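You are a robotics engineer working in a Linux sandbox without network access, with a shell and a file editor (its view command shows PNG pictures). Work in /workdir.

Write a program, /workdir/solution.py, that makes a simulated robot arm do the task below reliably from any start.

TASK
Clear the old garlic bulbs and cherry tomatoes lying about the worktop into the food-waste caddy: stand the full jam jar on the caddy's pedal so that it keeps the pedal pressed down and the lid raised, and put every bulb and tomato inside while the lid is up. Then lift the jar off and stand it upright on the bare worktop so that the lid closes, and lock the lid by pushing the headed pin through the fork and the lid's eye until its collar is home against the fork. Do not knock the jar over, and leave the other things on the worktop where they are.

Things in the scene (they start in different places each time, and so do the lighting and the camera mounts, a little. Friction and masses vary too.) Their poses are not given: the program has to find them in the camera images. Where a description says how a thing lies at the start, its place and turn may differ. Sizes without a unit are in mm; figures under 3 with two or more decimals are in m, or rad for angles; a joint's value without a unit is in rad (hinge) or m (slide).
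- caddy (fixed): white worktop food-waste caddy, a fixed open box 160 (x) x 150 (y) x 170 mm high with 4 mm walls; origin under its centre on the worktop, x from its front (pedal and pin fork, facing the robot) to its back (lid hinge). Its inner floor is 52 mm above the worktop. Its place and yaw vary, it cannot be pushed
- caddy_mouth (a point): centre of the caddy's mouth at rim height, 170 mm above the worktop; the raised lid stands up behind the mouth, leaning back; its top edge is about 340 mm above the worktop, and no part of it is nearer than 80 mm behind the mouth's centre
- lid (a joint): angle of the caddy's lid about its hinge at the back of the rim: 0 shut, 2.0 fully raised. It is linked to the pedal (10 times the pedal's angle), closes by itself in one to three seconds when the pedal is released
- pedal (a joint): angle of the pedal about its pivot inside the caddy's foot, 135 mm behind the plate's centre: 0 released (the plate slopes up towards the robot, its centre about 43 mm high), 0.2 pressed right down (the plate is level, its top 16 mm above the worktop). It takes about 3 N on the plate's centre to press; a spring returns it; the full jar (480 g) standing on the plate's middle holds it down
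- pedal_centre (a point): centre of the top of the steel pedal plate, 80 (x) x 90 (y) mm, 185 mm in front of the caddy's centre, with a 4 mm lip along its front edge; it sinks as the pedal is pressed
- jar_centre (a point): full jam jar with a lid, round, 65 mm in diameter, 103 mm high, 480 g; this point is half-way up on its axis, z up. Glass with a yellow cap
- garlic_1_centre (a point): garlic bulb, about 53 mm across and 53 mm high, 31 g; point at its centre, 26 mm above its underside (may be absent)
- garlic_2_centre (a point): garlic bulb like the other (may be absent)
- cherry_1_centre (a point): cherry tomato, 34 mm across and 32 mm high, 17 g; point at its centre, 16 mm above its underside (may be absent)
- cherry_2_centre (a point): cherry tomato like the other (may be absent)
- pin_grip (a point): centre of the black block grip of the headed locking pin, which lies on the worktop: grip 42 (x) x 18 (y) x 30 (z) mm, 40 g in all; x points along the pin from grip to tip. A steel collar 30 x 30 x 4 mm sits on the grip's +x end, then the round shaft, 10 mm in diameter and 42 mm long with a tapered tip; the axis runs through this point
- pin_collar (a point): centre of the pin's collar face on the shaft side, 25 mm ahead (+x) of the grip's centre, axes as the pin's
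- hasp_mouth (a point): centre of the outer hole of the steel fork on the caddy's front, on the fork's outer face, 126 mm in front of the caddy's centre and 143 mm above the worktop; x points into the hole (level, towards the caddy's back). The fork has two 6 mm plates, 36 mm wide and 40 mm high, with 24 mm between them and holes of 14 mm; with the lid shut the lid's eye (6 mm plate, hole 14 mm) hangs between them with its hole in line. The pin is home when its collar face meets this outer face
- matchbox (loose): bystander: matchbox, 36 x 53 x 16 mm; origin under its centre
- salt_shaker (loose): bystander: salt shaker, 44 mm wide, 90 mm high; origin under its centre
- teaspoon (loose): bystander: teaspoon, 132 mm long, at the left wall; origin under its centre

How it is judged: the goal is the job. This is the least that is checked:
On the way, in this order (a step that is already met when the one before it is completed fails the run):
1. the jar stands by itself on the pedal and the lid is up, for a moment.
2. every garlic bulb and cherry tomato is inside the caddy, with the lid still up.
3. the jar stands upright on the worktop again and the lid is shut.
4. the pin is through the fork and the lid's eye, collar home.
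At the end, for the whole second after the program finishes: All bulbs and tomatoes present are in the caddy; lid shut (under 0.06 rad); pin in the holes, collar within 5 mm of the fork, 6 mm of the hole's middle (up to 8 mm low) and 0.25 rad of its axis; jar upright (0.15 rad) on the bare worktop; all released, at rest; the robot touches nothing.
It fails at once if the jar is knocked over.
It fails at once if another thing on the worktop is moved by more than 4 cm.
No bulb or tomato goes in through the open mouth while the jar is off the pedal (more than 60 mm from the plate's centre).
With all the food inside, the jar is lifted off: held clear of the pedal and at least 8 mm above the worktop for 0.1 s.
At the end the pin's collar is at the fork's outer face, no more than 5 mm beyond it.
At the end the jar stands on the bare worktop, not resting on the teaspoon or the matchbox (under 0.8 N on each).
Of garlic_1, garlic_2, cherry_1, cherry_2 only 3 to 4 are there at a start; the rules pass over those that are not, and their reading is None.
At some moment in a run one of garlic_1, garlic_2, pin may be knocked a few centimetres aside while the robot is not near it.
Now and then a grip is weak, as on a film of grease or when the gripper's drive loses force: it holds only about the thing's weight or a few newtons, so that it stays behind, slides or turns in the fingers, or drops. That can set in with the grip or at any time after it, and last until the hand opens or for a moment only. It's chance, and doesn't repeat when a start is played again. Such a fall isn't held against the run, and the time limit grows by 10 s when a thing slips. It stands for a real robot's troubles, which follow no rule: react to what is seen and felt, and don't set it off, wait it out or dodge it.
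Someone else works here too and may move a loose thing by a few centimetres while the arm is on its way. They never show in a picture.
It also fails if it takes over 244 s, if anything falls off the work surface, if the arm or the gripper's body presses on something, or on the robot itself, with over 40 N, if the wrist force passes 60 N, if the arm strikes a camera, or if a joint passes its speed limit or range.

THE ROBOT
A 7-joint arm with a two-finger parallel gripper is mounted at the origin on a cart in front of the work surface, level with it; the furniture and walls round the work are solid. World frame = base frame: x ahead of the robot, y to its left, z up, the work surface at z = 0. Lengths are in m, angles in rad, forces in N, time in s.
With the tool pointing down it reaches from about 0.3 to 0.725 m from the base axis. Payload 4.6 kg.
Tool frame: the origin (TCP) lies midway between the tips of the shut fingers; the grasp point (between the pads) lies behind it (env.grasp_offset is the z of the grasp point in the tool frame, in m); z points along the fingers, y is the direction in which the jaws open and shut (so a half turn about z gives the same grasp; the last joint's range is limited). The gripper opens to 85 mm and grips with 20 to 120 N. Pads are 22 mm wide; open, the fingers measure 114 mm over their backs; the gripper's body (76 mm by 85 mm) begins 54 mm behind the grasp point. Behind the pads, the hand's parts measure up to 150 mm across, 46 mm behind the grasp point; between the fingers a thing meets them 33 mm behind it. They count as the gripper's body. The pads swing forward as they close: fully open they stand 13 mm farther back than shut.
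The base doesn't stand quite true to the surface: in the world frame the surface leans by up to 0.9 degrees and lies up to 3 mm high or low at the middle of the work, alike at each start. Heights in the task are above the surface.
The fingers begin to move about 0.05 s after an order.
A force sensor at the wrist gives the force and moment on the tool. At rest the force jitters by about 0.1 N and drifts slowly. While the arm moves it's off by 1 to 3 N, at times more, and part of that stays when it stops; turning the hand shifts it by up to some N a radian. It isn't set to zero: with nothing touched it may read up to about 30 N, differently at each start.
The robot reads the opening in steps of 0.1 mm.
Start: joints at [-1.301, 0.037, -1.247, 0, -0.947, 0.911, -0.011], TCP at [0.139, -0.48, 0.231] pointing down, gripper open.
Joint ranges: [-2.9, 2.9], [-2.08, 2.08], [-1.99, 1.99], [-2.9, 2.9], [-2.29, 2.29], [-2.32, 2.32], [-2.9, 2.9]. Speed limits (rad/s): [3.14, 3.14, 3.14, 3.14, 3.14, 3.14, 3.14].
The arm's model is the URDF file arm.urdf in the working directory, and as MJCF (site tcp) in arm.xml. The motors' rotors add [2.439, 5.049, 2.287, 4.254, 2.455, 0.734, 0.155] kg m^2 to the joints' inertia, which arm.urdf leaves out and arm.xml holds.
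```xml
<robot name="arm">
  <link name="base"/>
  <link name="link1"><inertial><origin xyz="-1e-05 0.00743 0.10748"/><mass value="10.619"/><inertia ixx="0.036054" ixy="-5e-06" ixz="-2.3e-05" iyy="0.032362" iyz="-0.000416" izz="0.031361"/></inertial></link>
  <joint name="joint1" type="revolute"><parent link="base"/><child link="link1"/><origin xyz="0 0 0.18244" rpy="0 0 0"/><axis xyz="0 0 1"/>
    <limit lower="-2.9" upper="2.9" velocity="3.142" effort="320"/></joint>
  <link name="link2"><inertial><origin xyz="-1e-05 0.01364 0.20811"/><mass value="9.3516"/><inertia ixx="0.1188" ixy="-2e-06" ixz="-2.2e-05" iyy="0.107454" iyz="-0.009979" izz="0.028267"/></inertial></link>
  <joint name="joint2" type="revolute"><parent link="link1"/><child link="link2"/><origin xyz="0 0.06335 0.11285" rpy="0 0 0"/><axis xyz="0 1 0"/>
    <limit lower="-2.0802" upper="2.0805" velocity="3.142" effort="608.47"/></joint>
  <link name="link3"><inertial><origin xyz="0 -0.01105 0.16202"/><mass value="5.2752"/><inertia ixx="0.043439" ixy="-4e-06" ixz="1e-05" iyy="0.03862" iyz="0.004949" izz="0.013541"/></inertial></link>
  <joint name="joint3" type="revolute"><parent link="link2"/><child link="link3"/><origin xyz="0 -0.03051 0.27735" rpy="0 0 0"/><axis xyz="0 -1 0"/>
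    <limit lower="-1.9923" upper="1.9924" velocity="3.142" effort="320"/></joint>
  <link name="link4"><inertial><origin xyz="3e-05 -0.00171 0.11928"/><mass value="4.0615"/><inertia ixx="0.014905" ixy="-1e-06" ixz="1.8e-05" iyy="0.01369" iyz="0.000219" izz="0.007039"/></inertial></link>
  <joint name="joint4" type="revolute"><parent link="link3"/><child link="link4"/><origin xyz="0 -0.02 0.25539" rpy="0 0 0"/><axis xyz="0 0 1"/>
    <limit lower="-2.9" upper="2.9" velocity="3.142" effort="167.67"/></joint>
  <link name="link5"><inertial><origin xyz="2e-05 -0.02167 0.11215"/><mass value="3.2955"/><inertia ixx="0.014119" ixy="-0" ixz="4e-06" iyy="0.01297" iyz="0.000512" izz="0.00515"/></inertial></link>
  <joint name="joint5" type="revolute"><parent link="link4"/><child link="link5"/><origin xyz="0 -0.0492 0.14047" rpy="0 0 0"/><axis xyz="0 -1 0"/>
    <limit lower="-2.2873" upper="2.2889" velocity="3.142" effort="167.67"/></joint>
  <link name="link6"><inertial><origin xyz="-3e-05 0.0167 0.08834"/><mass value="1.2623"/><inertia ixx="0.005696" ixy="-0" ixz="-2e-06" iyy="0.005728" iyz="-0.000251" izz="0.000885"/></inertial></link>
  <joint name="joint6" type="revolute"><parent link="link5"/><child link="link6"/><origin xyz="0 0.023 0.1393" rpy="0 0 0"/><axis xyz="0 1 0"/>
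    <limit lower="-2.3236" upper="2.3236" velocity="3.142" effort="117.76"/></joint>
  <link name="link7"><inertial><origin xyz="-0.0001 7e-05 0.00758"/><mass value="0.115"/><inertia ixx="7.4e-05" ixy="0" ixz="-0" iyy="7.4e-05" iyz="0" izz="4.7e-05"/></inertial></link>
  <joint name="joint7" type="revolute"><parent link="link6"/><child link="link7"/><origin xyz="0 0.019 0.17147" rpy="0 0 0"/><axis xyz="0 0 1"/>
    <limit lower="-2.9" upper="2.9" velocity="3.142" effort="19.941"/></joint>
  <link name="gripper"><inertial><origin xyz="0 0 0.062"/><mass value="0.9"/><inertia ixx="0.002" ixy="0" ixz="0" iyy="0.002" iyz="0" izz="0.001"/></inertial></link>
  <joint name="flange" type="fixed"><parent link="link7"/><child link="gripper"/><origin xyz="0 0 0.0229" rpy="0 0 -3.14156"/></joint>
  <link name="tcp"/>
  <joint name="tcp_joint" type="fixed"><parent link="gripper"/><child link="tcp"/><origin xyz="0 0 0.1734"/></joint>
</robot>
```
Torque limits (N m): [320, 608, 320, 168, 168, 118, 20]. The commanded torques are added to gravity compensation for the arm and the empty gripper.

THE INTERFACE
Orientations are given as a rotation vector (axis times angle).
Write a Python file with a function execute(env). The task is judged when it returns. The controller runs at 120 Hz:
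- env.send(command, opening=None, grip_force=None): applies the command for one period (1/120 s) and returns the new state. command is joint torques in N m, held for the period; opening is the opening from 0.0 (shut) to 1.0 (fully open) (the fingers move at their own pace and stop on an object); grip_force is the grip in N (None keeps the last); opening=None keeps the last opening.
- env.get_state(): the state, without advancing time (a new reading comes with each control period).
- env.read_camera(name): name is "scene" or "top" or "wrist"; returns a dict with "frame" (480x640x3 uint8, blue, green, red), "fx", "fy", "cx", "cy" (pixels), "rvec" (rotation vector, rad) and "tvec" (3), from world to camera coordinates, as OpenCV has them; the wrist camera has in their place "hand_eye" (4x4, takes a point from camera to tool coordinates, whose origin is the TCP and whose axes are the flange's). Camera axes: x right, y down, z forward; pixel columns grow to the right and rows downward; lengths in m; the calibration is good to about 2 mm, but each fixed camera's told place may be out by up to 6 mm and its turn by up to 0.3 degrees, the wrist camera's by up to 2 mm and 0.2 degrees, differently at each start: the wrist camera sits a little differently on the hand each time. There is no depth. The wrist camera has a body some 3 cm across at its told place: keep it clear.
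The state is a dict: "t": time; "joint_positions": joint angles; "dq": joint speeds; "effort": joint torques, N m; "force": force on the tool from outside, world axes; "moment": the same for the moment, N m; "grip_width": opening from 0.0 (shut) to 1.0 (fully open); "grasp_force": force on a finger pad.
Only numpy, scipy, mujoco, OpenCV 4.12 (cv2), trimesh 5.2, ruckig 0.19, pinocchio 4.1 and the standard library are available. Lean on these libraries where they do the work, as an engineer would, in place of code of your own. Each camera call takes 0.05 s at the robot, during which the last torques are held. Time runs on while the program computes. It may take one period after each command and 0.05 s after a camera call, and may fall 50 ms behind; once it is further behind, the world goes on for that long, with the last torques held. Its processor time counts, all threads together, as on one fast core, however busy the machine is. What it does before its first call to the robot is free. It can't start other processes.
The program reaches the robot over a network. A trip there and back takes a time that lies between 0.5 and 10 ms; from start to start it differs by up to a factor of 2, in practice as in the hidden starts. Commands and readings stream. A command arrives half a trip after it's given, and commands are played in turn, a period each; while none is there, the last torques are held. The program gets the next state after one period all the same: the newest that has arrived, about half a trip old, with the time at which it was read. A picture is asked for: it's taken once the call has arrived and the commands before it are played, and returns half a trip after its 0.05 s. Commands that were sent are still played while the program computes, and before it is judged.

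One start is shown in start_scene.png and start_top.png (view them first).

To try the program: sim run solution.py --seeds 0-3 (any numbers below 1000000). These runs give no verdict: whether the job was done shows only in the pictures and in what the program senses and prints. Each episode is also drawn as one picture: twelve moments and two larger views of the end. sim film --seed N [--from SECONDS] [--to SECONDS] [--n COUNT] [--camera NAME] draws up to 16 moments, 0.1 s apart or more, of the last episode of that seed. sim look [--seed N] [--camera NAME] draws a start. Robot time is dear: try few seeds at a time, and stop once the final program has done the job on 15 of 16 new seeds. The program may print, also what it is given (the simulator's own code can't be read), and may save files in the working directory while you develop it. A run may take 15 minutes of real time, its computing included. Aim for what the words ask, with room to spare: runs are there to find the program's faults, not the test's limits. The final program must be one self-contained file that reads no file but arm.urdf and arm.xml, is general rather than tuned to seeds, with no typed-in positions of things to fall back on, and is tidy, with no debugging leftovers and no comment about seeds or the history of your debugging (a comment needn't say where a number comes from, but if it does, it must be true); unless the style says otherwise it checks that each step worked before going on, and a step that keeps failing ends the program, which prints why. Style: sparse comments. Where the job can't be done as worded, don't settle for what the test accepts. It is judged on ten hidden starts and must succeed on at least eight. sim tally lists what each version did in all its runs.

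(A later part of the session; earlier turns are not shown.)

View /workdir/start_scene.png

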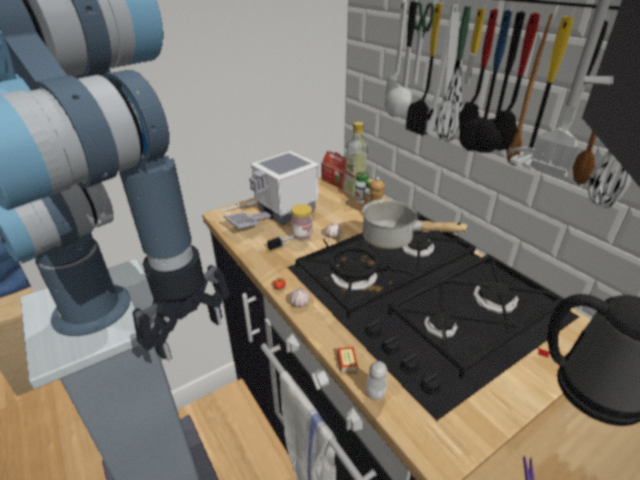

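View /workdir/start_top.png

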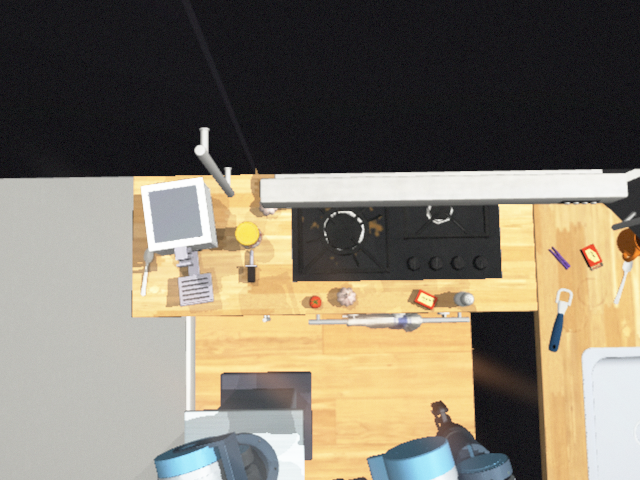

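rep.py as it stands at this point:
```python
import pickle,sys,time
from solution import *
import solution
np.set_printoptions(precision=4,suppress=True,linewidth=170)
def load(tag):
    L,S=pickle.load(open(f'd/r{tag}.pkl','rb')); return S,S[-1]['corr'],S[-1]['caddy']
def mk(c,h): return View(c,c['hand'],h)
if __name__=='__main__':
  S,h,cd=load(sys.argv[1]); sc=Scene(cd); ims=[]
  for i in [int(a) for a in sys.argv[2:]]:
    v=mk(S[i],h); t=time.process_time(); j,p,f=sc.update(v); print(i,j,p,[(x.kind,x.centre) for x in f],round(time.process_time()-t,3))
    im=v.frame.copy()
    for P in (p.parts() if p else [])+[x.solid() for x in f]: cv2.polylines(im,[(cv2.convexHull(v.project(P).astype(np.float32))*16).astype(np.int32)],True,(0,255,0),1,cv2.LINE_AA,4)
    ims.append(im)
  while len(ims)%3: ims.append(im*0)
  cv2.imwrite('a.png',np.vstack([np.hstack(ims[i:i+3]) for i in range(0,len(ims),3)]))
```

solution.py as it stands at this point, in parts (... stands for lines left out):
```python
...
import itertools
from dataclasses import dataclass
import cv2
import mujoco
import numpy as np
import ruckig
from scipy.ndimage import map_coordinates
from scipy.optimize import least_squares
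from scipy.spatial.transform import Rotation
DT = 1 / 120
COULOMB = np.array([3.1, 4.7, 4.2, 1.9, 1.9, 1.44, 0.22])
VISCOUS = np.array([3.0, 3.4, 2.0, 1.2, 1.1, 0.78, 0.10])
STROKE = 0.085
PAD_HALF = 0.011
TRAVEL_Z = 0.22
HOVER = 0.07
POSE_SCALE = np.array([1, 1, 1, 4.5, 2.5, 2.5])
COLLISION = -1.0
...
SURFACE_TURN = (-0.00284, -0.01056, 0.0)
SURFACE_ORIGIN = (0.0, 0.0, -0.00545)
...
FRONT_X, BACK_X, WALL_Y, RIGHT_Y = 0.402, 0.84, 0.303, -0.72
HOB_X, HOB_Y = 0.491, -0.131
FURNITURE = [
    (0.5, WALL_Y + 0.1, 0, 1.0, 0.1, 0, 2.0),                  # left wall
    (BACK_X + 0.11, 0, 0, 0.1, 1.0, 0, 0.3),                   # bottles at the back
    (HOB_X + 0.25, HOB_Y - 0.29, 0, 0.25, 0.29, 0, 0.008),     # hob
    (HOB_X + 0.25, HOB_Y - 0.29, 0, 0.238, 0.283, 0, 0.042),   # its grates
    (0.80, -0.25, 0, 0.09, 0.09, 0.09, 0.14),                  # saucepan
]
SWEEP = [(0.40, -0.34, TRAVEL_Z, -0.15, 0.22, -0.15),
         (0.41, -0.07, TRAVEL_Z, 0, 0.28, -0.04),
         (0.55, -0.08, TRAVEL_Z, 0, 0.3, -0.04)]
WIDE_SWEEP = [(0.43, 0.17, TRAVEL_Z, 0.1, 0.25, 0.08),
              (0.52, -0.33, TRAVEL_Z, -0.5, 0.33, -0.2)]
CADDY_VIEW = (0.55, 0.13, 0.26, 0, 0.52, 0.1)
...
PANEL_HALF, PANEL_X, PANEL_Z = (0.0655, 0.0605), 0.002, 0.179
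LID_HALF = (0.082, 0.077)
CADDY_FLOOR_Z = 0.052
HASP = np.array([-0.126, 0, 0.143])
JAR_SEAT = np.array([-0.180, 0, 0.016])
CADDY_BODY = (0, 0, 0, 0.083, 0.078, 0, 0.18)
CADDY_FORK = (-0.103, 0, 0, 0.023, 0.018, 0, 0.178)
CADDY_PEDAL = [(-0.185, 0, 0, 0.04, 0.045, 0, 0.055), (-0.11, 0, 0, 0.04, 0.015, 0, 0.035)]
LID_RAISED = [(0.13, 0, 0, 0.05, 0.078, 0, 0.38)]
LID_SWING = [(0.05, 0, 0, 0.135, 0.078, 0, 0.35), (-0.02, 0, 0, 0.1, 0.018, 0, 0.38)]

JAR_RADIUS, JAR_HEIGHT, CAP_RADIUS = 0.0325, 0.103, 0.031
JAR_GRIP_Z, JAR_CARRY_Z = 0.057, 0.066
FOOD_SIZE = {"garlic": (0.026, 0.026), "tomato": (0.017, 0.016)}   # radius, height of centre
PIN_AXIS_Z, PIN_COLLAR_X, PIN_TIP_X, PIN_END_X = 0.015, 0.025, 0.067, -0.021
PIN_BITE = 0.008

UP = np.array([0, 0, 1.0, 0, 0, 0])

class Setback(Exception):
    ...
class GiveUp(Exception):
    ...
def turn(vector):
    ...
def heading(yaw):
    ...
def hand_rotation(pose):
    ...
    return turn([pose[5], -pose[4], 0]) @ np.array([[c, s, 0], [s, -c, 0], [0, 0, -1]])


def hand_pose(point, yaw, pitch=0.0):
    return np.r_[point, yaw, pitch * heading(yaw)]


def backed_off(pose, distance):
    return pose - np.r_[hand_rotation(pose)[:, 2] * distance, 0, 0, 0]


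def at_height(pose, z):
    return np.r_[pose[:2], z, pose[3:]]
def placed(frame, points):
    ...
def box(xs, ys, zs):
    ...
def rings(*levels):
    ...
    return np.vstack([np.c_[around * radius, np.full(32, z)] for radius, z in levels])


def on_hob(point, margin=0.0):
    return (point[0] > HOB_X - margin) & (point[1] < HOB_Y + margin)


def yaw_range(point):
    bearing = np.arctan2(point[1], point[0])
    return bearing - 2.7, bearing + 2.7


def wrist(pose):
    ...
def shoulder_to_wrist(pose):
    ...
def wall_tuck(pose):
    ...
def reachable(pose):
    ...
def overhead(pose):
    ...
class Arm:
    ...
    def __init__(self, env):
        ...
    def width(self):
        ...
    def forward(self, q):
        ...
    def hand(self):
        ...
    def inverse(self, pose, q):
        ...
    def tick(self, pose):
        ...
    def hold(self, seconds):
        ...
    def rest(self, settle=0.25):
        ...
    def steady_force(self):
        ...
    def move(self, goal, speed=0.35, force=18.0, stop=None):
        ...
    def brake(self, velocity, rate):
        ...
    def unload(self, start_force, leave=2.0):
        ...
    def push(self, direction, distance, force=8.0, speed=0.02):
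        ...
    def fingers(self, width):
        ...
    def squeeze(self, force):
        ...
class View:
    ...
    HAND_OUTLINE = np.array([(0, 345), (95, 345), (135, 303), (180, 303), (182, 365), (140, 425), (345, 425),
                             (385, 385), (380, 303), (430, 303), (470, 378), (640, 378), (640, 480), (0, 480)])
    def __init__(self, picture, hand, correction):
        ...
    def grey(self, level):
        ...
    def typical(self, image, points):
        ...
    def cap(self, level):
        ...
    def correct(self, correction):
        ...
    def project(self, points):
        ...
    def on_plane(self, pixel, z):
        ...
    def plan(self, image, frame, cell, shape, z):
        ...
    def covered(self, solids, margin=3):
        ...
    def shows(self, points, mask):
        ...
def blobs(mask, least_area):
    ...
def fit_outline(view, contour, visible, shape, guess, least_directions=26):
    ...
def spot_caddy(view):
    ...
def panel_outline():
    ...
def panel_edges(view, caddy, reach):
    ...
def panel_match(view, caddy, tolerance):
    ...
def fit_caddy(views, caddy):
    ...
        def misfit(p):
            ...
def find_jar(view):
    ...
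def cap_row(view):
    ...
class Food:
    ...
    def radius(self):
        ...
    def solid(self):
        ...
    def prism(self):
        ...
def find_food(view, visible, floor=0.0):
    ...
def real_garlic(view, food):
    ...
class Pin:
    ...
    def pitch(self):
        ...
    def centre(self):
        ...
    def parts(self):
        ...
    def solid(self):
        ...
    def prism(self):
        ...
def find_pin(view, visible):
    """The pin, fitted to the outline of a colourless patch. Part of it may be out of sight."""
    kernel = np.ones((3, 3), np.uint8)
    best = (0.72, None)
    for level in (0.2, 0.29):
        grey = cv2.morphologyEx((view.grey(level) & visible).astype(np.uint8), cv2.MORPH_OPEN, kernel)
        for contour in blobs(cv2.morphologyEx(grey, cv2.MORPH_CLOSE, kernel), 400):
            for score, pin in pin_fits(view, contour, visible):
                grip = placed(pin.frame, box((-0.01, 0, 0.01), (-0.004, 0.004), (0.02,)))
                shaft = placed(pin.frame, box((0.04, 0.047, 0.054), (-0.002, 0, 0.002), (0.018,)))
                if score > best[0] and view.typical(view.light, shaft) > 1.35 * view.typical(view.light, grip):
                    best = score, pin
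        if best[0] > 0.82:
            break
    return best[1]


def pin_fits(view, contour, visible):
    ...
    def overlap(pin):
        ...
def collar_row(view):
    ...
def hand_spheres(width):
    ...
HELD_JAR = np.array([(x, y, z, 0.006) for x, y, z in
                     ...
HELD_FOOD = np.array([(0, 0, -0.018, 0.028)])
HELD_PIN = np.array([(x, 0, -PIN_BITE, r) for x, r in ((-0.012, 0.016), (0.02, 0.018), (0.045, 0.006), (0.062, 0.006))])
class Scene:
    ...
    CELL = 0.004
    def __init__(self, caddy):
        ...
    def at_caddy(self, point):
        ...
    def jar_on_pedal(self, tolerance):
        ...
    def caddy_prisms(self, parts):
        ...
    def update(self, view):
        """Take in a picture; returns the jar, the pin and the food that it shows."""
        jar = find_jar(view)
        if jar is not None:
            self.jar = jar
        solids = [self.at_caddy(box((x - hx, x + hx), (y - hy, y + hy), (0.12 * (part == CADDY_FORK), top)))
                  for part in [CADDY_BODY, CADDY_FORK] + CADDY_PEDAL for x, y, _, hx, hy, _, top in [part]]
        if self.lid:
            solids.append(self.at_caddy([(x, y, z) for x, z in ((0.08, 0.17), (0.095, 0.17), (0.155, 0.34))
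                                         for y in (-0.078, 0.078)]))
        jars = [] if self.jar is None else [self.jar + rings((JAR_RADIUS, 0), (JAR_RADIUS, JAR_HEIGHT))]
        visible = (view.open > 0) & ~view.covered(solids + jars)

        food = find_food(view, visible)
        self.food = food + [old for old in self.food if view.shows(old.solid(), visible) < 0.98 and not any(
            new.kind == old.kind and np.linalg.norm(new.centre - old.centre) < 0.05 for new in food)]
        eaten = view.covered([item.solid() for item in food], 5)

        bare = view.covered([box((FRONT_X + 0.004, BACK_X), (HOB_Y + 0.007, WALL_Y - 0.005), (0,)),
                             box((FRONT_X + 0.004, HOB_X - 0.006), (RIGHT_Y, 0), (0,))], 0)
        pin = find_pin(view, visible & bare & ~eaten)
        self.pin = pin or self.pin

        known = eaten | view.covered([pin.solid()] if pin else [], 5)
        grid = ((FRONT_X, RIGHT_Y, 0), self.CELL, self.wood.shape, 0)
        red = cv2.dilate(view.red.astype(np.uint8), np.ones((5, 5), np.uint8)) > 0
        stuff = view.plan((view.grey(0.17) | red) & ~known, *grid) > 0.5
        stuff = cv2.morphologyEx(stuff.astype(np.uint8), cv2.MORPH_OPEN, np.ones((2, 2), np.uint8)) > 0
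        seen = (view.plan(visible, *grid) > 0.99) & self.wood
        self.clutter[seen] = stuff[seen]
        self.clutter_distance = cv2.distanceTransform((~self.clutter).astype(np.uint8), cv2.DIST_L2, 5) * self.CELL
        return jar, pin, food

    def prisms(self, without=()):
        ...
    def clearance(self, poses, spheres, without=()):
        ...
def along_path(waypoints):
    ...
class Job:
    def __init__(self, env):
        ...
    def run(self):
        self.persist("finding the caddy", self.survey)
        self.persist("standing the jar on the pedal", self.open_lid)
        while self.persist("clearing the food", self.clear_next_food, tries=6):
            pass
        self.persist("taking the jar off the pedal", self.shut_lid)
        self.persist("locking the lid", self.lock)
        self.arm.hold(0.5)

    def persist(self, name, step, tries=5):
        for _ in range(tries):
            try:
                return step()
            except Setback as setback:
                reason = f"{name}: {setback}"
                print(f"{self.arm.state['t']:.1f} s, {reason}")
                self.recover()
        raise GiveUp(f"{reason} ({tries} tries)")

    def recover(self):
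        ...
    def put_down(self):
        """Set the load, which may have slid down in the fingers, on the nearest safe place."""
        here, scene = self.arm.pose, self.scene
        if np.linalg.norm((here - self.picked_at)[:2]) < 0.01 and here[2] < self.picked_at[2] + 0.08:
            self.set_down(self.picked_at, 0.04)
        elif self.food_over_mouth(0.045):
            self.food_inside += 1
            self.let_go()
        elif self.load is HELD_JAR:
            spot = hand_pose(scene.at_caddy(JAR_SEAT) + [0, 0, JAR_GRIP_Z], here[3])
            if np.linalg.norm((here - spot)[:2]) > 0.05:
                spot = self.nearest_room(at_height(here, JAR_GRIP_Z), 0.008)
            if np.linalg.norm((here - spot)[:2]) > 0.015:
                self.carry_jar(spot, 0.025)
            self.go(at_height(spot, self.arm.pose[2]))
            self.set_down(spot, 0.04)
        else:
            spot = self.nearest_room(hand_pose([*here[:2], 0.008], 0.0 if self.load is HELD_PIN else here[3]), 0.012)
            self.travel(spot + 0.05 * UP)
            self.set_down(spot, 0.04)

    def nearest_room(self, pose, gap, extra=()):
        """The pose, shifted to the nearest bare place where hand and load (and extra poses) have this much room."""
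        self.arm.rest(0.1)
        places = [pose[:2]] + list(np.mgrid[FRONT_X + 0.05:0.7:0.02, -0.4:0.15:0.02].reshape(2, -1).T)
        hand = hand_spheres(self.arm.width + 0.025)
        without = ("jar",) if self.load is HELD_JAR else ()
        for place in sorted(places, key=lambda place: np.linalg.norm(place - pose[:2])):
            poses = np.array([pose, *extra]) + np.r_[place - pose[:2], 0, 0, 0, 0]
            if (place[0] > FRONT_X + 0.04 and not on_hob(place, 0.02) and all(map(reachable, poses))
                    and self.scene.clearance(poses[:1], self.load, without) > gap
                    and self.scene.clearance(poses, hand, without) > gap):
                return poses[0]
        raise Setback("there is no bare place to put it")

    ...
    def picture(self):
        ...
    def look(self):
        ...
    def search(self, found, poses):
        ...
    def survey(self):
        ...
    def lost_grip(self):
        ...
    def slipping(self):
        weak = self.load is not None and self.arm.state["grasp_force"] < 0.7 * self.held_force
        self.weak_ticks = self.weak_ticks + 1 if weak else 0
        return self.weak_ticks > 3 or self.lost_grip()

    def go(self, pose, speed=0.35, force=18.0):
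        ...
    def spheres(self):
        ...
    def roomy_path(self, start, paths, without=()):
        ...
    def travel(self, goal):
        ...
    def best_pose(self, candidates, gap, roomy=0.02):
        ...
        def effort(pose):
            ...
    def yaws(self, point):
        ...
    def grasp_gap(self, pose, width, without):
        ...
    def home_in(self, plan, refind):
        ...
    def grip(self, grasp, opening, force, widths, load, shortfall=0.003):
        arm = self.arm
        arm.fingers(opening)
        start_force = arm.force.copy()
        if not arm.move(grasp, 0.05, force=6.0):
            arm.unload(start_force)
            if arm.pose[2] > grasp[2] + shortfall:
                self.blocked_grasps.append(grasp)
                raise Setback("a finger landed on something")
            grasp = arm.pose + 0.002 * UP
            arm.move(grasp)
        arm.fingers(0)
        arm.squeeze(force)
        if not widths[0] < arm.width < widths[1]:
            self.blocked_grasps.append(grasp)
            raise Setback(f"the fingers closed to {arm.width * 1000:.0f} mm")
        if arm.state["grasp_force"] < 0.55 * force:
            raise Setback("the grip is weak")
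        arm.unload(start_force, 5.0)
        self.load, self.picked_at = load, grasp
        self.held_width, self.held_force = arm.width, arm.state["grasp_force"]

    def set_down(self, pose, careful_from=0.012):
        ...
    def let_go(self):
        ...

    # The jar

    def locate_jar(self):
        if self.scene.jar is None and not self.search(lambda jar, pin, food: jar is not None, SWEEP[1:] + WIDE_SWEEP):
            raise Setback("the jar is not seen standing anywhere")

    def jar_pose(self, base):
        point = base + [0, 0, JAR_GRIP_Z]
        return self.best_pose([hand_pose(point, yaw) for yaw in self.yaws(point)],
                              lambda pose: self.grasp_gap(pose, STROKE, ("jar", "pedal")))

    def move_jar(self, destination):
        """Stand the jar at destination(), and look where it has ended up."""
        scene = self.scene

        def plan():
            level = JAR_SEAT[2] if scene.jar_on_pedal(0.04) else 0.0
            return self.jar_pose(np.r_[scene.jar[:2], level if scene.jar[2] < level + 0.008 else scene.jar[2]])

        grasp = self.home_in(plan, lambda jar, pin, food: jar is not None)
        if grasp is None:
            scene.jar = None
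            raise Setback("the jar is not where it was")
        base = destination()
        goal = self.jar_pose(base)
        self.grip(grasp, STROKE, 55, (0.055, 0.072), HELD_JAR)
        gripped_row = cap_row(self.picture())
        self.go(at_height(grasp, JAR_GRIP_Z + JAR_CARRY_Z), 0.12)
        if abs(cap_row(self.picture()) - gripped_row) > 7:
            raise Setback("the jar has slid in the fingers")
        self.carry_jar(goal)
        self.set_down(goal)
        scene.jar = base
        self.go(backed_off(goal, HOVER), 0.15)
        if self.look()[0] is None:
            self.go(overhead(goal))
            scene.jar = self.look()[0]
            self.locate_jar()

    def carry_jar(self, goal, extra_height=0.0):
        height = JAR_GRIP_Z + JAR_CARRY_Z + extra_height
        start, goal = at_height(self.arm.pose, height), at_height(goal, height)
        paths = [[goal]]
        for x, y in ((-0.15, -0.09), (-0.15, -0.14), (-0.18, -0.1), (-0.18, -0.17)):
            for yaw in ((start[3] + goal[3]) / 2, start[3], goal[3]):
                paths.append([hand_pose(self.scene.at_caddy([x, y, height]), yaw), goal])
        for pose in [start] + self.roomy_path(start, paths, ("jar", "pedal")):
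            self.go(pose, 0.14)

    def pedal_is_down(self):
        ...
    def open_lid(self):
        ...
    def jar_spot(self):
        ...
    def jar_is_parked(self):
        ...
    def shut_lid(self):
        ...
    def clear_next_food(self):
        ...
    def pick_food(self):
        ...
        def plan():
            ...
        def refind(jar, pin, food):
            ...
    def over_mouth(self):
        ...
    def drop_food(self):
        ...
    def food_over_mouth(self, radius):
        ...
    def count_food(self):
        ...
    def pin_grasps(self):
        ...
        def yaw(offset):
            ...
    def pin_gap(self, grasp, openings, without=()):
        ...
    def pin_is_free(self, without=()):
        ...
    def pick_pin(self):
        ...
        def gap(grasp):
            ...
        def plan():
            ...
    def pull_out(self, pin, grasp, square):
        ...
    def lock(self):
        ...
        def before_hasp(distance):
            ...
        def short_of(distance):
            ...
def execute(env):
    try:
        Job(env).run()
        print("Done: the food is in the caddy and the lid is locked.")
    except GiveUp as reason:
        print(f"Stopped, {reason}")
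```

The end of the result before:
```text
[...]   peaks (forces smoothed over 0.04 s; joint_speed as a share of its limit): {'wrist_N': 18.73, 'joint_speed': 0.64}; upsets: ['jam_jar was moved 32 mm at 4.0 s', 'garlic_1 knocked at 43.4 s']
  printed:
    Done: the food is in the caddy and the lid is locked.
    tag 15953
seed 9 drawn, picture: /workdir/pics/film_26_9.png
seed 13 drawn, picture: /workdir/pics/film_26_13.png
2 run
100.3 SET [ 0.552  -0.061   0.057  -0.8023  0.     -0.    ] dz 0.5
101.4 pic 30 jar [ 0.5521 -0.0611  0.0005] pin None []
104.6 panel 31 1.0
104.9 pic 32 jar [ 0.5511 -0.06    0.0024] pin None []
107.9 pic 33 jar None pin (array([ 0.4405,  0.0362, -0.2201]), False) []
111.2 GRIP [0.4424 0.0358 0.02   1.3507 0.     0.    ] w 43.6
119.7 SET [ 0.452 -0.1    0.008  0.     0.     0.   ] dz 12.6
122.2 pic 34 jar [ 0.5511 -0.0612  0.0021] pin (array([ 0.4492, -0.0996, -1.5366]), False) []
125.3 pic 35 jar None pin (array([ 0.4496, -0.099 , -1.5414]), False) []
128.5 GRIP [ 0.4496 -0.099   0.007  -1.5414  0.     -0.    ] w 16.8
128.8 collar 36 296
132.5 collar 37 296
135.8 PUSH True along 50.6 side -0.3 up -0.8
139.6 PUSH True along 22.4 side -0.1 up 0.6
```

```bash
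cd /workdir; python - <<'E'
s=open('solution.py').read()
def R(a,b):
    global s
    assert s.count(a)==1,(a,s.count(a)); s=s.replace(a,b)
def B(a,b,new):
    global s
    i=s.index(a); j=s.index(b,i) if b else len(s); s=s[:i]+new+s[j:]
R('''                if score > best[0] and view.typical(view.light, shaft) > 1.35 * view.typical(view.light, grip):
''','''                if (score > best[0] and view.shows(shaft, visible) > 0.3
                        and view.typical(view.light, shaft) > 1.35 * view.typical(view.light, grip)):
''')
R('''        for place in sorted(places, key=lambda place: np.linalg.norm(place - pose[:2])):
''','''        places.sort(key=lambda place: np.linalg.norm(place - pose[:2]))
        for gap, place in itertools.product((gap, gap / 3), places):
''')
R("0.7 * self.held_force","0.8 * self.held_force"); R("< 0.55 * force","< 0.75 * force")
R("0.057, 0.066","0.059, 0.066")
R("def backed_off(","def pitch_of(pose):\n    return pose[4:] @ heading(pose[3])\n\n\ndef backed_off(")
R("def yaw_range(point):",'''def jar_grasp(base, yaw, pitch=0.0):
    return backed_off(hand_pose(base + [0, 0, JAR_GRIP_Z + 0.019], yaw, pitch), -0.019)


def yaw_range(point):''')
B("    def jar_pose(self","    def move_jar",'''    def jar_pose(self, base, pitches):
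        return self.best_pose([jar_grasp(base, yaw, pitch) for yaw in self.yaws(base) for pitch in pitches],
                              lambda pose: self.grasp_gap(pose, STROKE, ("jar", "pedal")) - 0.05 * abs(pitch_of(pose)))

''')
R("return self.jar_pose(np.r_[scene.jar[:2], level if scene.jar[2] < level + 0.008 else scene.jar[2]])",
  "base = np.r_[scene.jar[:2], level if scene.jar[2] < level + 0.008 else scene.jar[2]]\n            return self.jar_pose(base, (0, 0.2, -0.2))")
R("goal = self.jar_pose(base)","goal = self.jar_pose(base, (pitch_of(grasp),))")
R("hand_pose(self.scene.at_caddy([x, y, height]), yaw), goal]","hand_pose(self.scene.at_caddy([x, y, height]), yaw, pitch_of(goal)), goal]")
R("hand_pose(scene.at_caddy(JAR_SEAT) + [0, 0, JAR_GRIP_Z], here[3])","jar_grasp(scene.at_caddy(JAR_SEAT), here[3], pitch_of(self.picked_at))")
R("self.nearest_room(at_height(here, JAR_GRIP_Z), 0.008)","self.nearest_room(np.r_[here[:2], JAR_GRIP_Z, spot[3:]], 0.008)")
R("        self.arm.hold(0.5)\n\n    def persist","\n    def persist")
R('''    try:
        Job(env).run()
''','''    job = Job(env)
    try:
        job.run()
''')
R('''        print(f"Stopped, {reason}")
''','''        print(f"Stopped, {reason}")
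    job.arm.rest(0.5)
''')
R('''            solids.append(self.at_caddy([(x''','''            solids.append(self.at_caddy([(x''')
B("        solids = [self.at_caddy(box(","        if self.lid:",'''        solids = []
        for part in [CADDY_BODY, CADDY_FORK] + CADDY_PEDAL:
            x, _, _, half_x, half_y, _, top = part
            bottom = HASP[2] - 0.023 if part is CADDY_FORK else 0.0
            solids.append(self.at_caddy(box((x - half_x, x + half_x), (-half_y, half_y), (bottom, top))))
''')
s=s.replace("eaten","on_food")
open('solution.py','w').write(s)
E
awk 'length>120{print FILENAME": "FNR": "length}' solution.py; python rep.py 15953 5; 
(cat solution.py devtail.py; cat <<'E'
_jp=Job.jar_pose
Job.jar_pose=lambda s,b,p:_jp(s,b,p if len(p)==1 else (.2,-.2))
E
) > dev_lean.py; sim run dev_lean.py --seeds 14;  grep -hE "GRIP|SET|caprow|jar \[" $(ls -t d/r*.txt | head -1); sed -n '/^class Job/,$p' solution.py
```

```text
solution.py: 1083: 121
solution.py: 1190: 122
solution.py: 1208: 124
5 None None [('tomato', array([ 0.7164, -0.0222,  0.016 ]))] 0.318
seed 14: stopped at 174.01 s: the program stopped with an error, or used up its computing time (174.01 s, 5.86 s of it while the program computed)
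  peaks (forces smoothed over 0.04 s; joint_speed as a share of its limit): {'wrist_N': 19.93, 'joint_speed': 0.57}; upsets: ['pin knocked at 42.7 s']
  printed:
    Traceback (most recent call last):
      File "/workdir/dev_lean.py", line 1355, in execute
        print('tag',tag); _pk.dump((np.array(_LOG),_PICS),open(f'd/r{tag}.pkl','wb')); open(f'd/r{tag}.txt','w').write('\n'.join(_EV)+'\n')
                          ~~~~~~~~^^^^^^^^^^^^^^^^^^^^^^^^^^^^^^^^^^^^^^^^^^^^^^^^^^^
    OSError: [Errno 27] File too large
    121.5 s, locking the lid: the pin is not where it was
    134.2 s, locking the lid: the pin is not where it was
    147.0 s, locking the lid: the pin is not where it was
    159.8 s, locking the lid: the pin is not where it was
    172.8 s, locking the lid: the pin is not where it was
    Stopped, locking the lid: the pin is not where it was (5 tries)
    tag 16059
seed 14 drawn, picture: /workdir/pics/film_27_14.png
1 run
10.7 pic 5 jar [ 0.5646 -0.0503  0.0026] pin (array([ 0.4925, -0.0144,  0.3689]), False) [('g', [0.701, -0.065])]
10.7 pic 5 jar [ 0.5646 -0.053  -0.0008] pin None []
10.7 pic 5 jar [ 0.5642 -0.0512  0.0013] pin (array([ 0.4948, -0.0132,  0.3598]), False) [('g', [0.449, -0.269]), ('t', [0.448, -0.345]), ('t', [0.444, -0.123])]
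10.7 pic 5 jar [ 0.5648 -0.0513 -0.0005] pin None [('g', [0.702, -0.067]), ('t', [0.443, -0.123])]
13.7 pic 6 jar [ 0.5457 -0.0616 -0.001 ] pin (array([ 0.4932, -0.0132,  0.3529]), False) [('g', [0.703, -0.066])]
14.8 pic 7 jar [ 0.5469 -0.0611  0.0013] pin (array([ 0.4942, -0.0131,  0.357 ]), False) [('t', [0.444, -0.122])]
18.0 GRIP [ 0.5469 -0.0611  0.057   0.6017  0.      0.    ] w 61.4
18.2 caprow 8 285
19.4 caprow 9 285
25.4 SET [ 0.4657  0.0941  0.073  -0.4929  0.     -0.    ] dz 0.5
26.5 pic 10 jar [0.4652 0.0943 0.0163] pin (array([ 0.4945, -0.0142,  0.3848]), False) [('t', [0.444, -0.122])]
37.8 GRIP [ 0.4511 -0.2709  0.008   0.5438  0.      0.    ] w 50.6
51.1 GRIP [ 0.705  -0.0675  0.008  -0.5899  0.     -0.    ] w 49.1
64.0 GRIP [ 0.4438 -0.1224  0.004  -1.1591  0.     -0.    ] w 31.5
76.2 GRIP [ 0.4475 -0.3447  0.004  -0.3597  0.     -0.    ] w 30.3
90.9 pic 27 jar [0.4652 0.0942 0.0163] pin (array([ 0.4391,  0.0339, -0.1789]), False) []
93.8 GRIP [ 0.4652  0.0942  0.073  -0.4923  0.     -0.    ] w 61.4
94.0 caprow 28 284
95.1 caprow 29 284
100.3 SET [ 0.552  -0.061   0.057  -0.8023  0.     -0.    ] dz 0.5
101.4 pic 30 jar [ 0.5521 -0.0611  0.0005] pin None []
104.9 pic 32 jar [ 0.5511 -0.06    0.0024] pin None []
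111.2 GRIP [0.4424 0.0358 0.02   1.3507 0.     0.    ] w 43.6
119.7 SET [ 0.452 -0.1    0.008  0.     0.     0.   ] dz 12.6
122.2 pic 34 jar [ 0.5511 -0.0612  0.0021] pin (array([ 0.4492, -0.0996, -1.5366]), False) []
128.5 GRIP [ 0.4496 -0.099   0.007  -1.5414  0.     -0.    ] w 16.8
class Job:
    def __init__(self, env):
        self.env, self.arm = env, Arm(env)
        self.correction = np.zeros(6)
        self.scene = None
        self.load = None          # spheres of the thing in the hand
        self.held_width = self.held_force = 0.0
        self.weak_ticks = 0
        self.picked_at = None
        self.blocked_grasps = []
        self.food_total = self.food_inside = self.vain_searches = 0

    def run(self):
        self.persist("finding the caddy", self.survey)
        self.persist("standing the jar on the pedal", self.open_lid)
        while self.persist("clearing the food", self.clear_next_food, tries=6):
            pass
        self.persist("taking the jar off the pedal", self.shut_lid)
        self.persist("locking the lid", self.lock)

    def persist(self, name, step, tries=5):
        for _ in range(tries):
            try:
                return step()
            except Setback as setback:
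                reason = f"{name}: {setback}"
                print(f"{self.arm.state['t']:.1f} s, {reason}")
                self.recover()
        raise GiveUp(f"{reason} ({tries} tries)")

    def recover(self):
        """Put down whatever is still in the hand, get clear and take a fresh look."""
        arm, had_jar = self.arm, self.load is HELD_JAR
        self.held_force = 0.0
        if self.load is not None and not self.lost_grip():
            try:
                self.put_down()
            except Setback as setback:
                print(f"while putting it down: {setback}")
        if self.load is not None:
            self.food_inside += self.food_over_mouth(0.07)
            self.let_go()
        elif arm.opening == 0:
            arm.fingers(arm.width + 0.025)
        if arm.pose[2] < 0.05:
            arm.move(backed_off(arm.pose, 0.04), 0.1, force=35)
        arm.move(overhead(arm.pose), 0.2, force=35)
        arm.fingers(STROKE)
        if had_jar:
            self.scene.jar = None
        if self.scene:
            self.look()

    def put_down(self):
        """Set the load, which may have slid down in the fingers, on the nearest safe place."""
        here, scene = self.arm.pose, self.scene
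        if np.linalg.norm((here - self.picked_at)[:2]) < 0.01 and here[2] < self.picked_at[2] + 0.08:
            self.set_down(self.picked_at, 0.04)
        elif self.food_over_mouth(0.045):
            self.food_inside += 1
            self.let_go()
        elif self.load is HELD_JAR:
            spot = jar_grasp(scene.at_caddy(JAR_SEAT), here[3], pitch_of(self.picked_at))
            if np.linalg.norm((here - spot)[:2]) > 0.05:
                spot = self.nearest_room(np.r_[here[:2], JAR_GRIP_Z, spot[3:]], 0.008)
            if np.linalg.norm((here - spot)[:2]) > 0.015:
                self.carry_jar(spot, 0.025)
            self.go(at_height(spot, self.arm.pose[2]))
            self.set_down(spot, 0.04)
        else:
            spot = self.nearest_room(hand_pose([*here[:2], 0.008], 0.0 if self.load is HELD_PIN else here[3]), 0.012)
            self.travel(spot + 0.05 * UP)
            self.set_down(spot, 0.04)

    def nearest_room(self, pose, gap, extra=()):
        """The pose, shifted to the nearest bare place where hand and load (and extra poses) have this much room."""
        self.arm.rest(0.1)
        places = [pose[:2]] + list(np.mgrid[FRONT_X + 0.05:0.7:0.02, -0.4:0.15:0.02].reshape(2, -1).T)
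        hand = hand_spheres(self.arm.width + 0.025)
        without = ("jar",) if self.load is HELD_JAR else ()
        places.sort(key=lambda place: np.linalg.norm(place - pose[:2]))
        for gap, place in itertools.product((gap, gap / 3), places):
            poses = np.array([pose, *extra]) + np.r_[place - pose[:2], 0, 0, 0, 0]
            if (place[0] > FRONT_X + 0.04 and not on_hob(place, 0.02) and all(map(reachable, poses))
                    and self.scene.clearance(poses[:1], self.load, without) > gap
                    and self.scene.clearance(poses, hand, without) > gap):
                return poses[0]
        raise Setback("there is no bare place to put it")

    # Looking

    def picture(self):
        self.arm.rest()
        picture = self.env.read_camera("wrist")
        self.arm.state = self.env.get_state()
        return View(picture, self.arm.hand(), self.correction)

    def look(self):
        return self.scene.update(self.picture())

    def search(self, found, poses):
        for pose in poses:
            self.travel(np.array(pose, float))
            if found(*self.look()):
                return True
        return False

    def survey(self):
        views = []
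        for pose in SWEEP + [CADDY_VIEW]:
            self.go(np.array(pose))
            views.append(self.picture())
        caddy, _ = fit_caddy(views[-1:], spot_caddy(views[-1]))
        # Views with the hand turned both ways reveal how the camera sits on it.
        for yaw in (-1.3, 1.5):
            point = caddy[:2] - 0.03 * heading(yaw) - [0.03, 0]
            self.go(np.array([point[0], min(point[1], WALL_Y - 0.14), 0.245, yaw, 0.15, 0.03]))
            views.append(self.picture())
        for view in views:
            view.correct(np.zeros(6))
        caddy, correction = fit_caddy(views[-4:], caddy)
        if min(panel_match(view, caddy, 1.5) for view in views[-3:]) < 0.6:
            raise Setback("the lid's outline does not fit the pictures")
        self.scene, self.correction = Scene(caddy), correction
        for view in views[-3:] + views[:-3]:
            view.correct(correction)
            self.scene.update(view)
        kinds = [food.kind for food in self.scene.food]
        self.food_total = max(3, sum(min(kinds.count(kind), 2) for kind in FOOD_SIZE))

    # Moving

    def lost_grip(self):
        return self.load is not None and self.arm.width < self.held_width - 0.008

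    def slipping(self):
        weak = self.load is not None and self.arm.state["grasp_force"] < 0.8 * self.held_force
        self.weak_ticks = self.weak_ticks + 1 if weak else 0
        return self.weak_ticks > 3 or self.lost_grip()

    def go(self, pose, speed=0.35, force=18.0):
        start_force, self.weak_ticks = self.arm.force.copy(), 0
        if not self.arm.move(pose, speed, force, self.slipping):
            if self.lost_grip():
                raise Setback("it slipped out of the fingers")
            if self.weak_ticks > 3:
                raise Setback("the grip went weak")
            self.arm.unload(start_force)
            raise Setback("the hand bumped into something")

    def spheres(self):
        hand = hand_spheres(self.arm.width)
        return hand if self.load is None else np.vstack([hand, self.load])

    def roomy_path(self, start, paths, without=()):
        """The first of the paths that has room, or else the roomiest."""
        spheres = self.spheres()
        enough = min(0.02, self.scene.clearance([start, paths[0][-1]], spheres, without) - 0.003)
        best = (-np.inf, None)
        for path in paths:
            gap = self.scene.clearance(along_path([start] + path), spheres, without)
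            if gap > best[0]:
                best = gap, path
            if gap >= enough:
                break
        return best[1]

    def travel(self, goal):
        start = self.arm.pose
        rise, fall = overhead(start), overhead(goal)
        paths = [[rise, fall, goal]]
        if np.linalg.norm((goal - start)[:2]) < 0.05 and abs(goal[3] - start[3]) < 0.6:
            paths.insert(0, [goal])
        elif self.load is not None and start[2] > max(goal[2], 0.1):
            paths.insert(0, [at_height(goal, start[2]), goal])
        for x, y in ((0.56, -0.05), (0.5, 0.0), (0.45, -0.05)):
            via = np.r_[x, y, TRAVEL_Z + 0.01, (rise + fall)[3:] / 2]
            paths.append([rise, via, fall, goal])
            paths.append([rise, np.r_[via[:3], rise[3:]], np.r_[via[:3], fall[3:]], fall, goal])
        self.arm.rest(0.1)
        for pose in self.roomy_path(start, paths):
            self.go(pose, 0.35 if self.load is None else 0.25)

    def best_pose(self, candidates, gap, roomy=0.02):
        """The reachable candidate with room to spare and the least leaning and turning."""
        def effort(pose):
            again = sum(np.linalg.norm((pose - old)[:2]) < 0.02 and abs(np.sin(pose[3] - old[3])) < 0.35
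                        for old in self.blocked_grasps)
            return 0.015 * np.linalg.norm(pose[4:]) + 0.0015 * abs(pose[3] - self.arm.pose[3]) + 0.03 * again

        self.arm.rest(0.0)
        best = (-np.inf, None)
        for pose in sorted(filter(reachable, candidates), key=effort):
            if roomy - effort(pose) <= best[0]:
                break
            score = min(gap(pose), roomy) - effort(pose)
            if score > best[0]:
                best = score, pose
        if best[0] < COLLISION:
            raise Setback("the hand cannot get at it")
        return best[1]

    def yaws(self, point):
        low, high = yaw_range(point)
        return np.r_[np.linspace(low + 0.03, high - 0.03, 28), self.arm.pose[3]]

    def grasp_gap(self, pose, width, without):
        hover = backed_off(pose, HOVER)
        return min(self.scene.clearance(np.linspace(pose, hover, 4), hand_spheres(width), without),
                   self.scene.clearance(np.linspace(hover, overhead(hover), 6), hand_spheres(STROKE), without))

    def home_in(self, plan, refind):
        """Hover over the planned grasp and look again, until the thing stays where it was seen."""
        grasp = plan()
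        for looks in range(4):
            self.travel(backed_off(grasp, HOVER))
            if not refind(*self.look()):
                self.travel(overhead(self.arm.pose))
                if not refind(*self.look()):
                    return None
                grasp = plan()
                continue
            previous, grasp = grasp, plan()
            shift = np.linalg.norm((backed_off(grasp, 0.012) - backed_off(previous, 0.012))[:2])
            if shift < 0.008 and (looks > 0 or np.abs(grasp - previous)[3:].max() < 0.25):
                self.travel(backed_off(grasp, HOVER))
                return grasp
        return None

    def grip(self, grasp, opening, force, widths, load, shortfall=0.003):
        arm = self.arm
        arm.fingers(opening)
        start_force = arm.force.copy()
        if not arm.move(grasp, 0.05, force=6.0):
            arm.unload(start_force)
            if arm.pose[2] > grasp[2] + shortfall:
                self.blocked_grasps.append(grasp)
                raise Setback("a finger landed on something")
            grasp = arm.pose + 0.002 * UP
            arm.move(grasp)
        arm.fingers(0)
        arm.squeeze(force)
        if not widths[0] < arm.width < widths[1]:
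            self.blocked_grasps.append(grasp)
            raise Setback(f"the fingers closed to {arm.width * 1000:.0f} mm")
        if arm.state["grasp_force"] < 0.75 * force:
            raise Setback("the grip is weak")
        arm.unload(start_force, 5.0)
        self.load, self.picked_at = load, grasp
        self.held_width, self.held_force = arm.width, arm.state["grasp_force"]

    def set_down(self, pose, careful_from=0.012):
        """Lower the load until something carries it, and let go."""
        arm = self.arm
        start_force = arm.force.copy()
        if arm.move(at_height(pose, min(pose[2] + careful_from, arm.pose[2])), 0.035, 10.0, self.lost_grip):
            start_force = arm.steady_force()
            arm.move(pose - 0.006 * UP, 0.015, 8.0, self.lost_grip)
        if self.lost_grip():
            raise Setback("it slipped out of the fingers")
        arm.unload(start_force, 7.0)
        self.let_go()

    def let_go(self):
        self.load = None
        self.arm.fingers(self.held_width + 0.025)

    # The jar

    def locate_jar(self):
        if self.scene.jar is None and not self.search(lambda jar, pin, food: jar is not None, SWEEP[1:] + WIDE_SWEEP):
            raise Setback("the jar is not seen standing anywhere")

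    def jar_pose(self, base, pitches):
        return self.best_pose([jar_grasp(base, yaw, pitch) for yaw in self.yaws(base) for pitch in pitches],
                              lambda pose: self.grasp_gap(pose, STROKE, ("jar", "pedal")) - 0.05 * abs(pitch_of(pose)))

    def move_jar(self, destination):
        """Stand the jar at destination(), and look where it has ended up."""
        scene = self.scene

        def plan():
            level = JAR_SEAT[2] if scene.jar_on_pedal(0.04) else 0.0
            base = np.r_[scene.jar[:2], level if scene.jar[2] < level + 0.008 else scene.jar[2]]
            return self.jar_pose(base, (0, 0.2, -0.2))

        grasp = self.home_in(plan, lambda jar, pin, food: jar is not None)
        if grasp is None:
            scene.jar = None
            raise Setback("the jar is not where it was")
        base = destination()
        goal = self.jar_pose(base, (pitch_of(grasp),))
        self.grip(grasp, STROKE, 55, (0.055, 0.072), HELD_JAR)
        gripped_row = cap_row(self.picture())
        self.go(at_height(grasp, JAR_GRIP_Z + JAR_CARRY_Z), 0.12)
        if abs(cap_row(self.picture()) - gripped_row) > 7:
            raise Setback("the jar has slid in the fingers")
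        self.carry_jar(goal)
        self.set_down(goal)
        scene.jar = base
        self.go(backed_off(goal, HOVER), 0.15)
        if self.look()[0] is None:
            self.go(overhead(goal))
            scene.jar = self.look()[0]
            self.locate_jar()

    def carry_jar(self, goal, extra_height=0.0):
        height = JAR_GRIP_Z + JAR_CARRY_Z + extra_height
        start, goal = at_height(self.arm.pose, height), at_height(goal, height)
        paths = [[goal]]
        for x, y in ((-0.15, -0.09), (-0.15, -0.14), (-0.18, -0.1), (-0.18, -0.17)):
            for yaw in ((start[3] + goal[3]) / 2, start[3], goal[3]):
                paths.append([hand_pose(self.scene.at_caddy([x, y, height]), yaw, pitch_of(goal)), goal])
        for pose in [start] + self.roomy_path(start, paths, ("jar", "pedal")):
            self.go(pose, 0.14)

    def pedal_is_down(self):
        return self.scene.jar_on_pedal(0.015) and abs(self.scene.jar[2] - JAR_SEAT[2]) < 0.007

    def open_lid(self):
        scene = self.scene
        self.locate_jar()
        scene.lid = LID_SWING
        if not self.pedal_is_down():
            self.move_jar(lambda: scene.at_caddy(JAR_SEAT))
        if not self.pedal_is_down():
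            raise Setback("the jar does not stand on the pressed pedal")
        scene.lid = LID_RAISED

    def jar_spot(self):
        """A bare place near the pedal that leaves the hand room at the jar and at the pin."""
        scene = self.scene
        best = (-np.inf, None)
        for x, y in itertools.product(np.arange(FRONT_X + 0.06, 0.68, 0.015), np.arange(HOB_Y + 0.04, 0.1, 0.015)):
            base = np.array([x, y, 0])
            gap = scene.clearance([hand_pose([x, y, JAR_GRIP_Z], 0)], HELD_JAR, ("jar",))
            from_caddy = (scene.caddy[:2] - base[:2]) @ heading(scene.caddy[2] + np.pi / 2)
            from_pin = np.linalg.norm(base - scene.pin.centre) if scene.pin else 1.0
            score = (3 * min(gap, 0.025) + min(from_caddy, 0.16) / 2 + min(from_pin, 0.14) / 2
                     - np.linalg.norm(base - scene.at_caddy(JAR_SEAT)) / 20)
            if gap > 0.004 and score > best[0]:
                best = score, base
        if best[1] is None:
            raise Setback("there is no bare place for the jar")
        return best[1]

    def jar_is_parked(self):
        return not self.scene.jar_on_pedal(0.09) and abs(self.scene.jar[2]) < 0.007 and not on_hob(self.scene.jar, 0.033)

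    def shut_lid(self):
        scene = self.scene
        self.locate_jar()
        scene.lid = LID_SWING
        if not self.jar_is_parked():
            self.move_jar(self.jar_spot)
        if not self.jar_is_parked():
            raise Setback("the jar does not stand on the worktop")
        self.travel(np.r_[scene.at_caddy([-0.14, -0.015, 0.26]), scene.caddy[2], 0.45, 0.1])
        if not any(panel_match(self.picture(), scene.caddy, 2) > 0.7 for _ in range(10)):
            raise Setback("the lid has not shut")
        scene.lid = []
        self.look()

    # The food

    def clear_next_food(self):
        """Put one piece into the caddy. False once the worktop is seen to be clear."""
        scene = self.scene
        if scene.lid is not LID_RAISED:
            self.open_lid()
        if scene.food or self.search(lambda *_: scene.food, SWEEP[::-1]):
            self.pick_food()
            self.drop_food()
            return True
        if self.food_inside < self.food_total:
            if self.search(lambda *_: scene.food, WIDE_SWEEP):
                return True
            self.travel(self.over_mouth())
            self.count_food()
        if self.food_inside < self.food_total:
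            self.vain_searches += 1
            failure = Setback if self.vain_searches < 2 else GiveUp
            raise failure(f"{self.food_total - self.food_inside} of {self.food_total} pieces of food cannot be found")
        return False

    def pick_food(self):
        scene = self.scene
        # Bulbs by the front edge go first, then whatever is nearest the caddy.
        target = min(scene.food, key=lambda food: (not (food.kind == "garlic" and food.centre[0] < HOB_X),
                                                   np.linalg.norm(food.centre[:2] - scene.caddy[:2])))
        opening = min(2 * target.radius + 0.028, STROKE)

        def plan():
            candidates = []
            for yaw, pitch in itertools.product(self.yaws(target.centre), (0, 0.2, -0.2, 0.4, -0.4)):
                depth = min(0.018, (target.centre[2] - 0.004 - PAD_HALF * abs(pitch)) / np.cos(pitch))
                candidates.append(backed_off(hand_pose(target.centre, yaw, pitch), -depth))
            return self.best_pose(candidates, lambda pose: self.grasp_gap(pose, opening, (target,)), 0.015)

        def refind(jar, pin, food):
            nonlocal target
            alike = [item for item in food if item.kind == target.kind]
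            if alike:
                target = min(alike, key=lambda item: np.linalg.norm(item.centre - target.centre))
            return bool(alike)

        grasp = self.home_in(plan, refind)
        scene.food = [food for food in scene.food if food is not target]
        if grasp is None:
            raise Setback(f"the {target.kind} is not where it was")
        self.grip(grasp, opening, 35, (1.3 * target.radius, 2.5 * target.radius), HELD_FOOD,
                  0.045 if on_hob(target.centre, 0.02) else 0.008)
        self.go(backed_off(grasp, 0.05) if grasp[4:].any() else grasp + 0.002 * UP, 0.15)

    def over_mouth(self):
        point = self.scene.at_caddy([-0.015, 0, TRAVEL_Z])
        outward, spheres = point[:2] / np.linalg.norm(point[:2]), self.spheres()
        return self.best_pose([np.r_[point, yaw, 0.25 * outward] for yaw in self.yaws(point)],
                              lambda pose: self.scene.clearance([pose], spheres))

    def drop_food(self):
        scene = self.scene
        above = self.over_mouth()
        self.travel(above)
        if panel_match(self.picture(), scene.caddy, 4) > 0.5:
            scene.lid, scene.jar = LID_SWING, None
            raise Setback("the lid is down")
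        self.go(above - 0.05 * UP, 0.15, force=10)
        self.food_inside += 1
        self.let_go()
        self.go(above)
        self.arm.fingers(STROKE)
        self.count_food()

    def food_over_mouth(self, radius):
        return (self.load is HELD_FOOD and self.scene.lid is LID_RAISED
                and np.linalg.norm(self.arm.pose[:2] - self.scene.caddy[:2]) < radius)

    def count_food(self):
        """Pieces that fell in by themselves show up only here."""
        view = self.picture()
        mouth = view.covered([self.scene.at_caddy(box((-0.076, 0.076), (-0.071, 0.071), (0.17,)))], 0)
        self.food_inside = max(self.food_inside, len(find_food(view, mouth & (view.open > 0), CADDY_FLOOR_Z)))

    # The pin

    def pin_grasps(self):
        """(pose, openings) to choose from. The first is square with the camera ahead, as locking needs it."""
        pin = self.scene.pin

        def yaw(offset):
            return np.clip((pin.frame[2] + offset + np.pi) % (2 * np.pi) - np.pi, *yaw_range(pin.centre))

        openings = (0.056, 0.046) if pin.on_side else (0.056, 0.046, 0.034)
        grasps = [(backed_off(hand_pose(pin.centre, yaw(offset), lean + np.cos(offset) * pin.pitch), -PIN_BITE), openings)
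                  for offset in (0, np.pi) for lean in (0, 0.2, 0.4, -0.2)]
        if not pin.on_side:
            # End to end, over the shaft: this needs no room beside the pin.
            grasps += [(hand_pose(placed(pin.frame, [0.002, 0, 0.02]), yaw(offset)), (0.06,))
                       for offset in (np.pi / 2, -np.pi / 2)]
        return grasps

    def pin_gap(self, grasp, openings, without=()):
        """Room at the grasp, and the opening that gives it."""
        gaps = {width: self.grasp_gap(grasp, width, (self.scene.pin,) + without) for width in openings}
        width = max(gaps, key=lambda width: min(gaps[width], 0.005))
        return gaps[width], width

    def pin_is_free(self, without=()):
        scene = self.scene
        grasp, openings = self.pin_grasps()[0]
        lift = np.linspace(grasp + 0.06 * UP, grasp + 0.13 * UP, 3)
        blocked = any(np.abs(grasp - old)[:2].max() < 0.005 and abs(grasp[3] - old[3]) < 0.2 for old in self.blocked_grasps)
        return (reachable(grasp) and not blocked and self.pin_gap(grasp, openings, without)[0] > -0.0005
                and scene.clearance(lift, HELD_PIN, (scene.pin,) + without) > 0.002)

    def pick_pin(self):
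        """Grip the pin. False if there was no room to grip it squarely and it was only moved into the open."""
        scene = self.scene

        def gap(grasp):
            return self.pin_gap(*next(choice for choice in self.pin_grasps() if np.allclose(choice[0], grasp)))

        def plan():
            grasps = [grasp for grasp, _ in self.pin_grasps()]
            return grasps[0] if self.pin_is_free() else self.best_pose(grasps, lambda grasp: 5 * gap(grasp)[0], 0.025)

        if scene.pin is None and not self.search(lambda jar, pin, food: pin, SWEEP[1:] + SWEEP[:1] + WIDE_SWEEP):
            raise Setback("the pin is not seen anywhere")
        if not self.pin_is_free() and self.pin_is_free(("jar",)):
            self.move_jar(self.jar_spot)
        grasp = self.home_in(plan, lambda jar, pin, food: pin)
        if grasp is None:
            scene.pin = None
            raise Setback("the pin is not where it was")
        pin, free, opening, square = scene.pin, self.pin_is_free(), gap(grasp)[1], self.pin_grasps()[0][0]
        scene.pin = None
        self.grip(grasp, opening, 60, (0.011, 0.033 if free else 0.05), HELD_PIN)
        if not free:
            self.pull_out(pin, grasp, square)
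        return free

    def pull_out(self, pin, grasp, square):
        """Draw the gripped pin clear and lay it where the square grasp has room."""
        scene = self.scene
        self.go(grasp + 0.004 * UP, 0.03)
        shifts = [np.r_[0.025 * heading(angle), 0, 0, 0, 0] for angle in np.arange(8) * np.pi / 4]
        shift = max(shifts, key=lambda shift: scene.clearance([square + shift, square + shift + 0.06 * UP], HELD_PIN))
        self.go(self.arm.pose + shift, 0.04, force=10)
        spot = grasp + self.nearest_room(square, 0.015, [grasp]) - square
        self.travel(spot + 0.02 * UP)
        self.set_down(spot)
        scene.pin = Pin(pin.frame + np.r_[(spot - grasp)[:2], 0], pin.on_side)
        self.go(backed_off(spot, HOVER), 0.15)
        self.arm.fingers(STROKE)

    def lock(self):
        scene, arm = self.scene, self.arm
        inward = np.r_[heading(scene.caddy[2]), 0]
        hasp = scene.at_caddy(HASP)

        def before_hasp(distance):
            return hand_pose(hasp - distance * inward - [0, 0, PIN_BITE], scene.caddy[2])

        def short_of(distance):
            return (hasp - arm.hand()[0]) @ inward - distance

        if not (self.pick_pin() or self.pick_pin()):
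            raise Setback("there is no room to grip the pin squarely")
        gripped_row = collar_row(self.picture())
        ready = before_hasp(PIN_TIP_X + 0.008)
        lifted = at_height(arm.pose, ready[2])
        paths = [[lifted, before_hasp(PIN_TIP_X + 0.03), ready], [overhead(lifted), overhead(ready), ready]]
        for pose in self.roomy_path(arm.pose, paths):
            self.go(pose, 0.25)
        if abs(collar_row(self.picture()) - gripped_row) > 3:
            raise Setback("the pin has shifted in the fingers")
        arm.push(inward, PIN_TIP_X - PIN_COLLAR_X + 0.014)
        short = short_of(PIN_COLLAR_X)
        if short > 0.006:
            arm.move(arm.pose - np.r_[inward * (0.052 - short), 0, 0, 0], 0.03, force=35)
            raise Setback(f"the pin stopped {short * 1000:.0f} mm short")
        self.let_go()

        # The shut fingertips seat the released pin, and measure where its end is.
        seated = PIN_COLLAR_X - PIN_END_X + PAD_HALF
        self.go(before_hasp(seated + 0.025), 0.1)
        arm.fingers(0)
        touched = arm.push(inward, 0.032)
        short = short_of(seated)
        arm.move(before_hasp(seated + 0.025), 0.05, force=35)
        self.go(overhead(arm.pose))
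        if not touched or abs(short) > 0.0045:
            raise Setback("the pin is not home")


def execute(env):
    job = Job(env)
    try:
        job.run()
        print("Done: the food is in the caddy and the lid is locked.")
    except GiveUp as reason:
        print(f"Stopped, {reason}")
    job.arm.rest(0.5)
```

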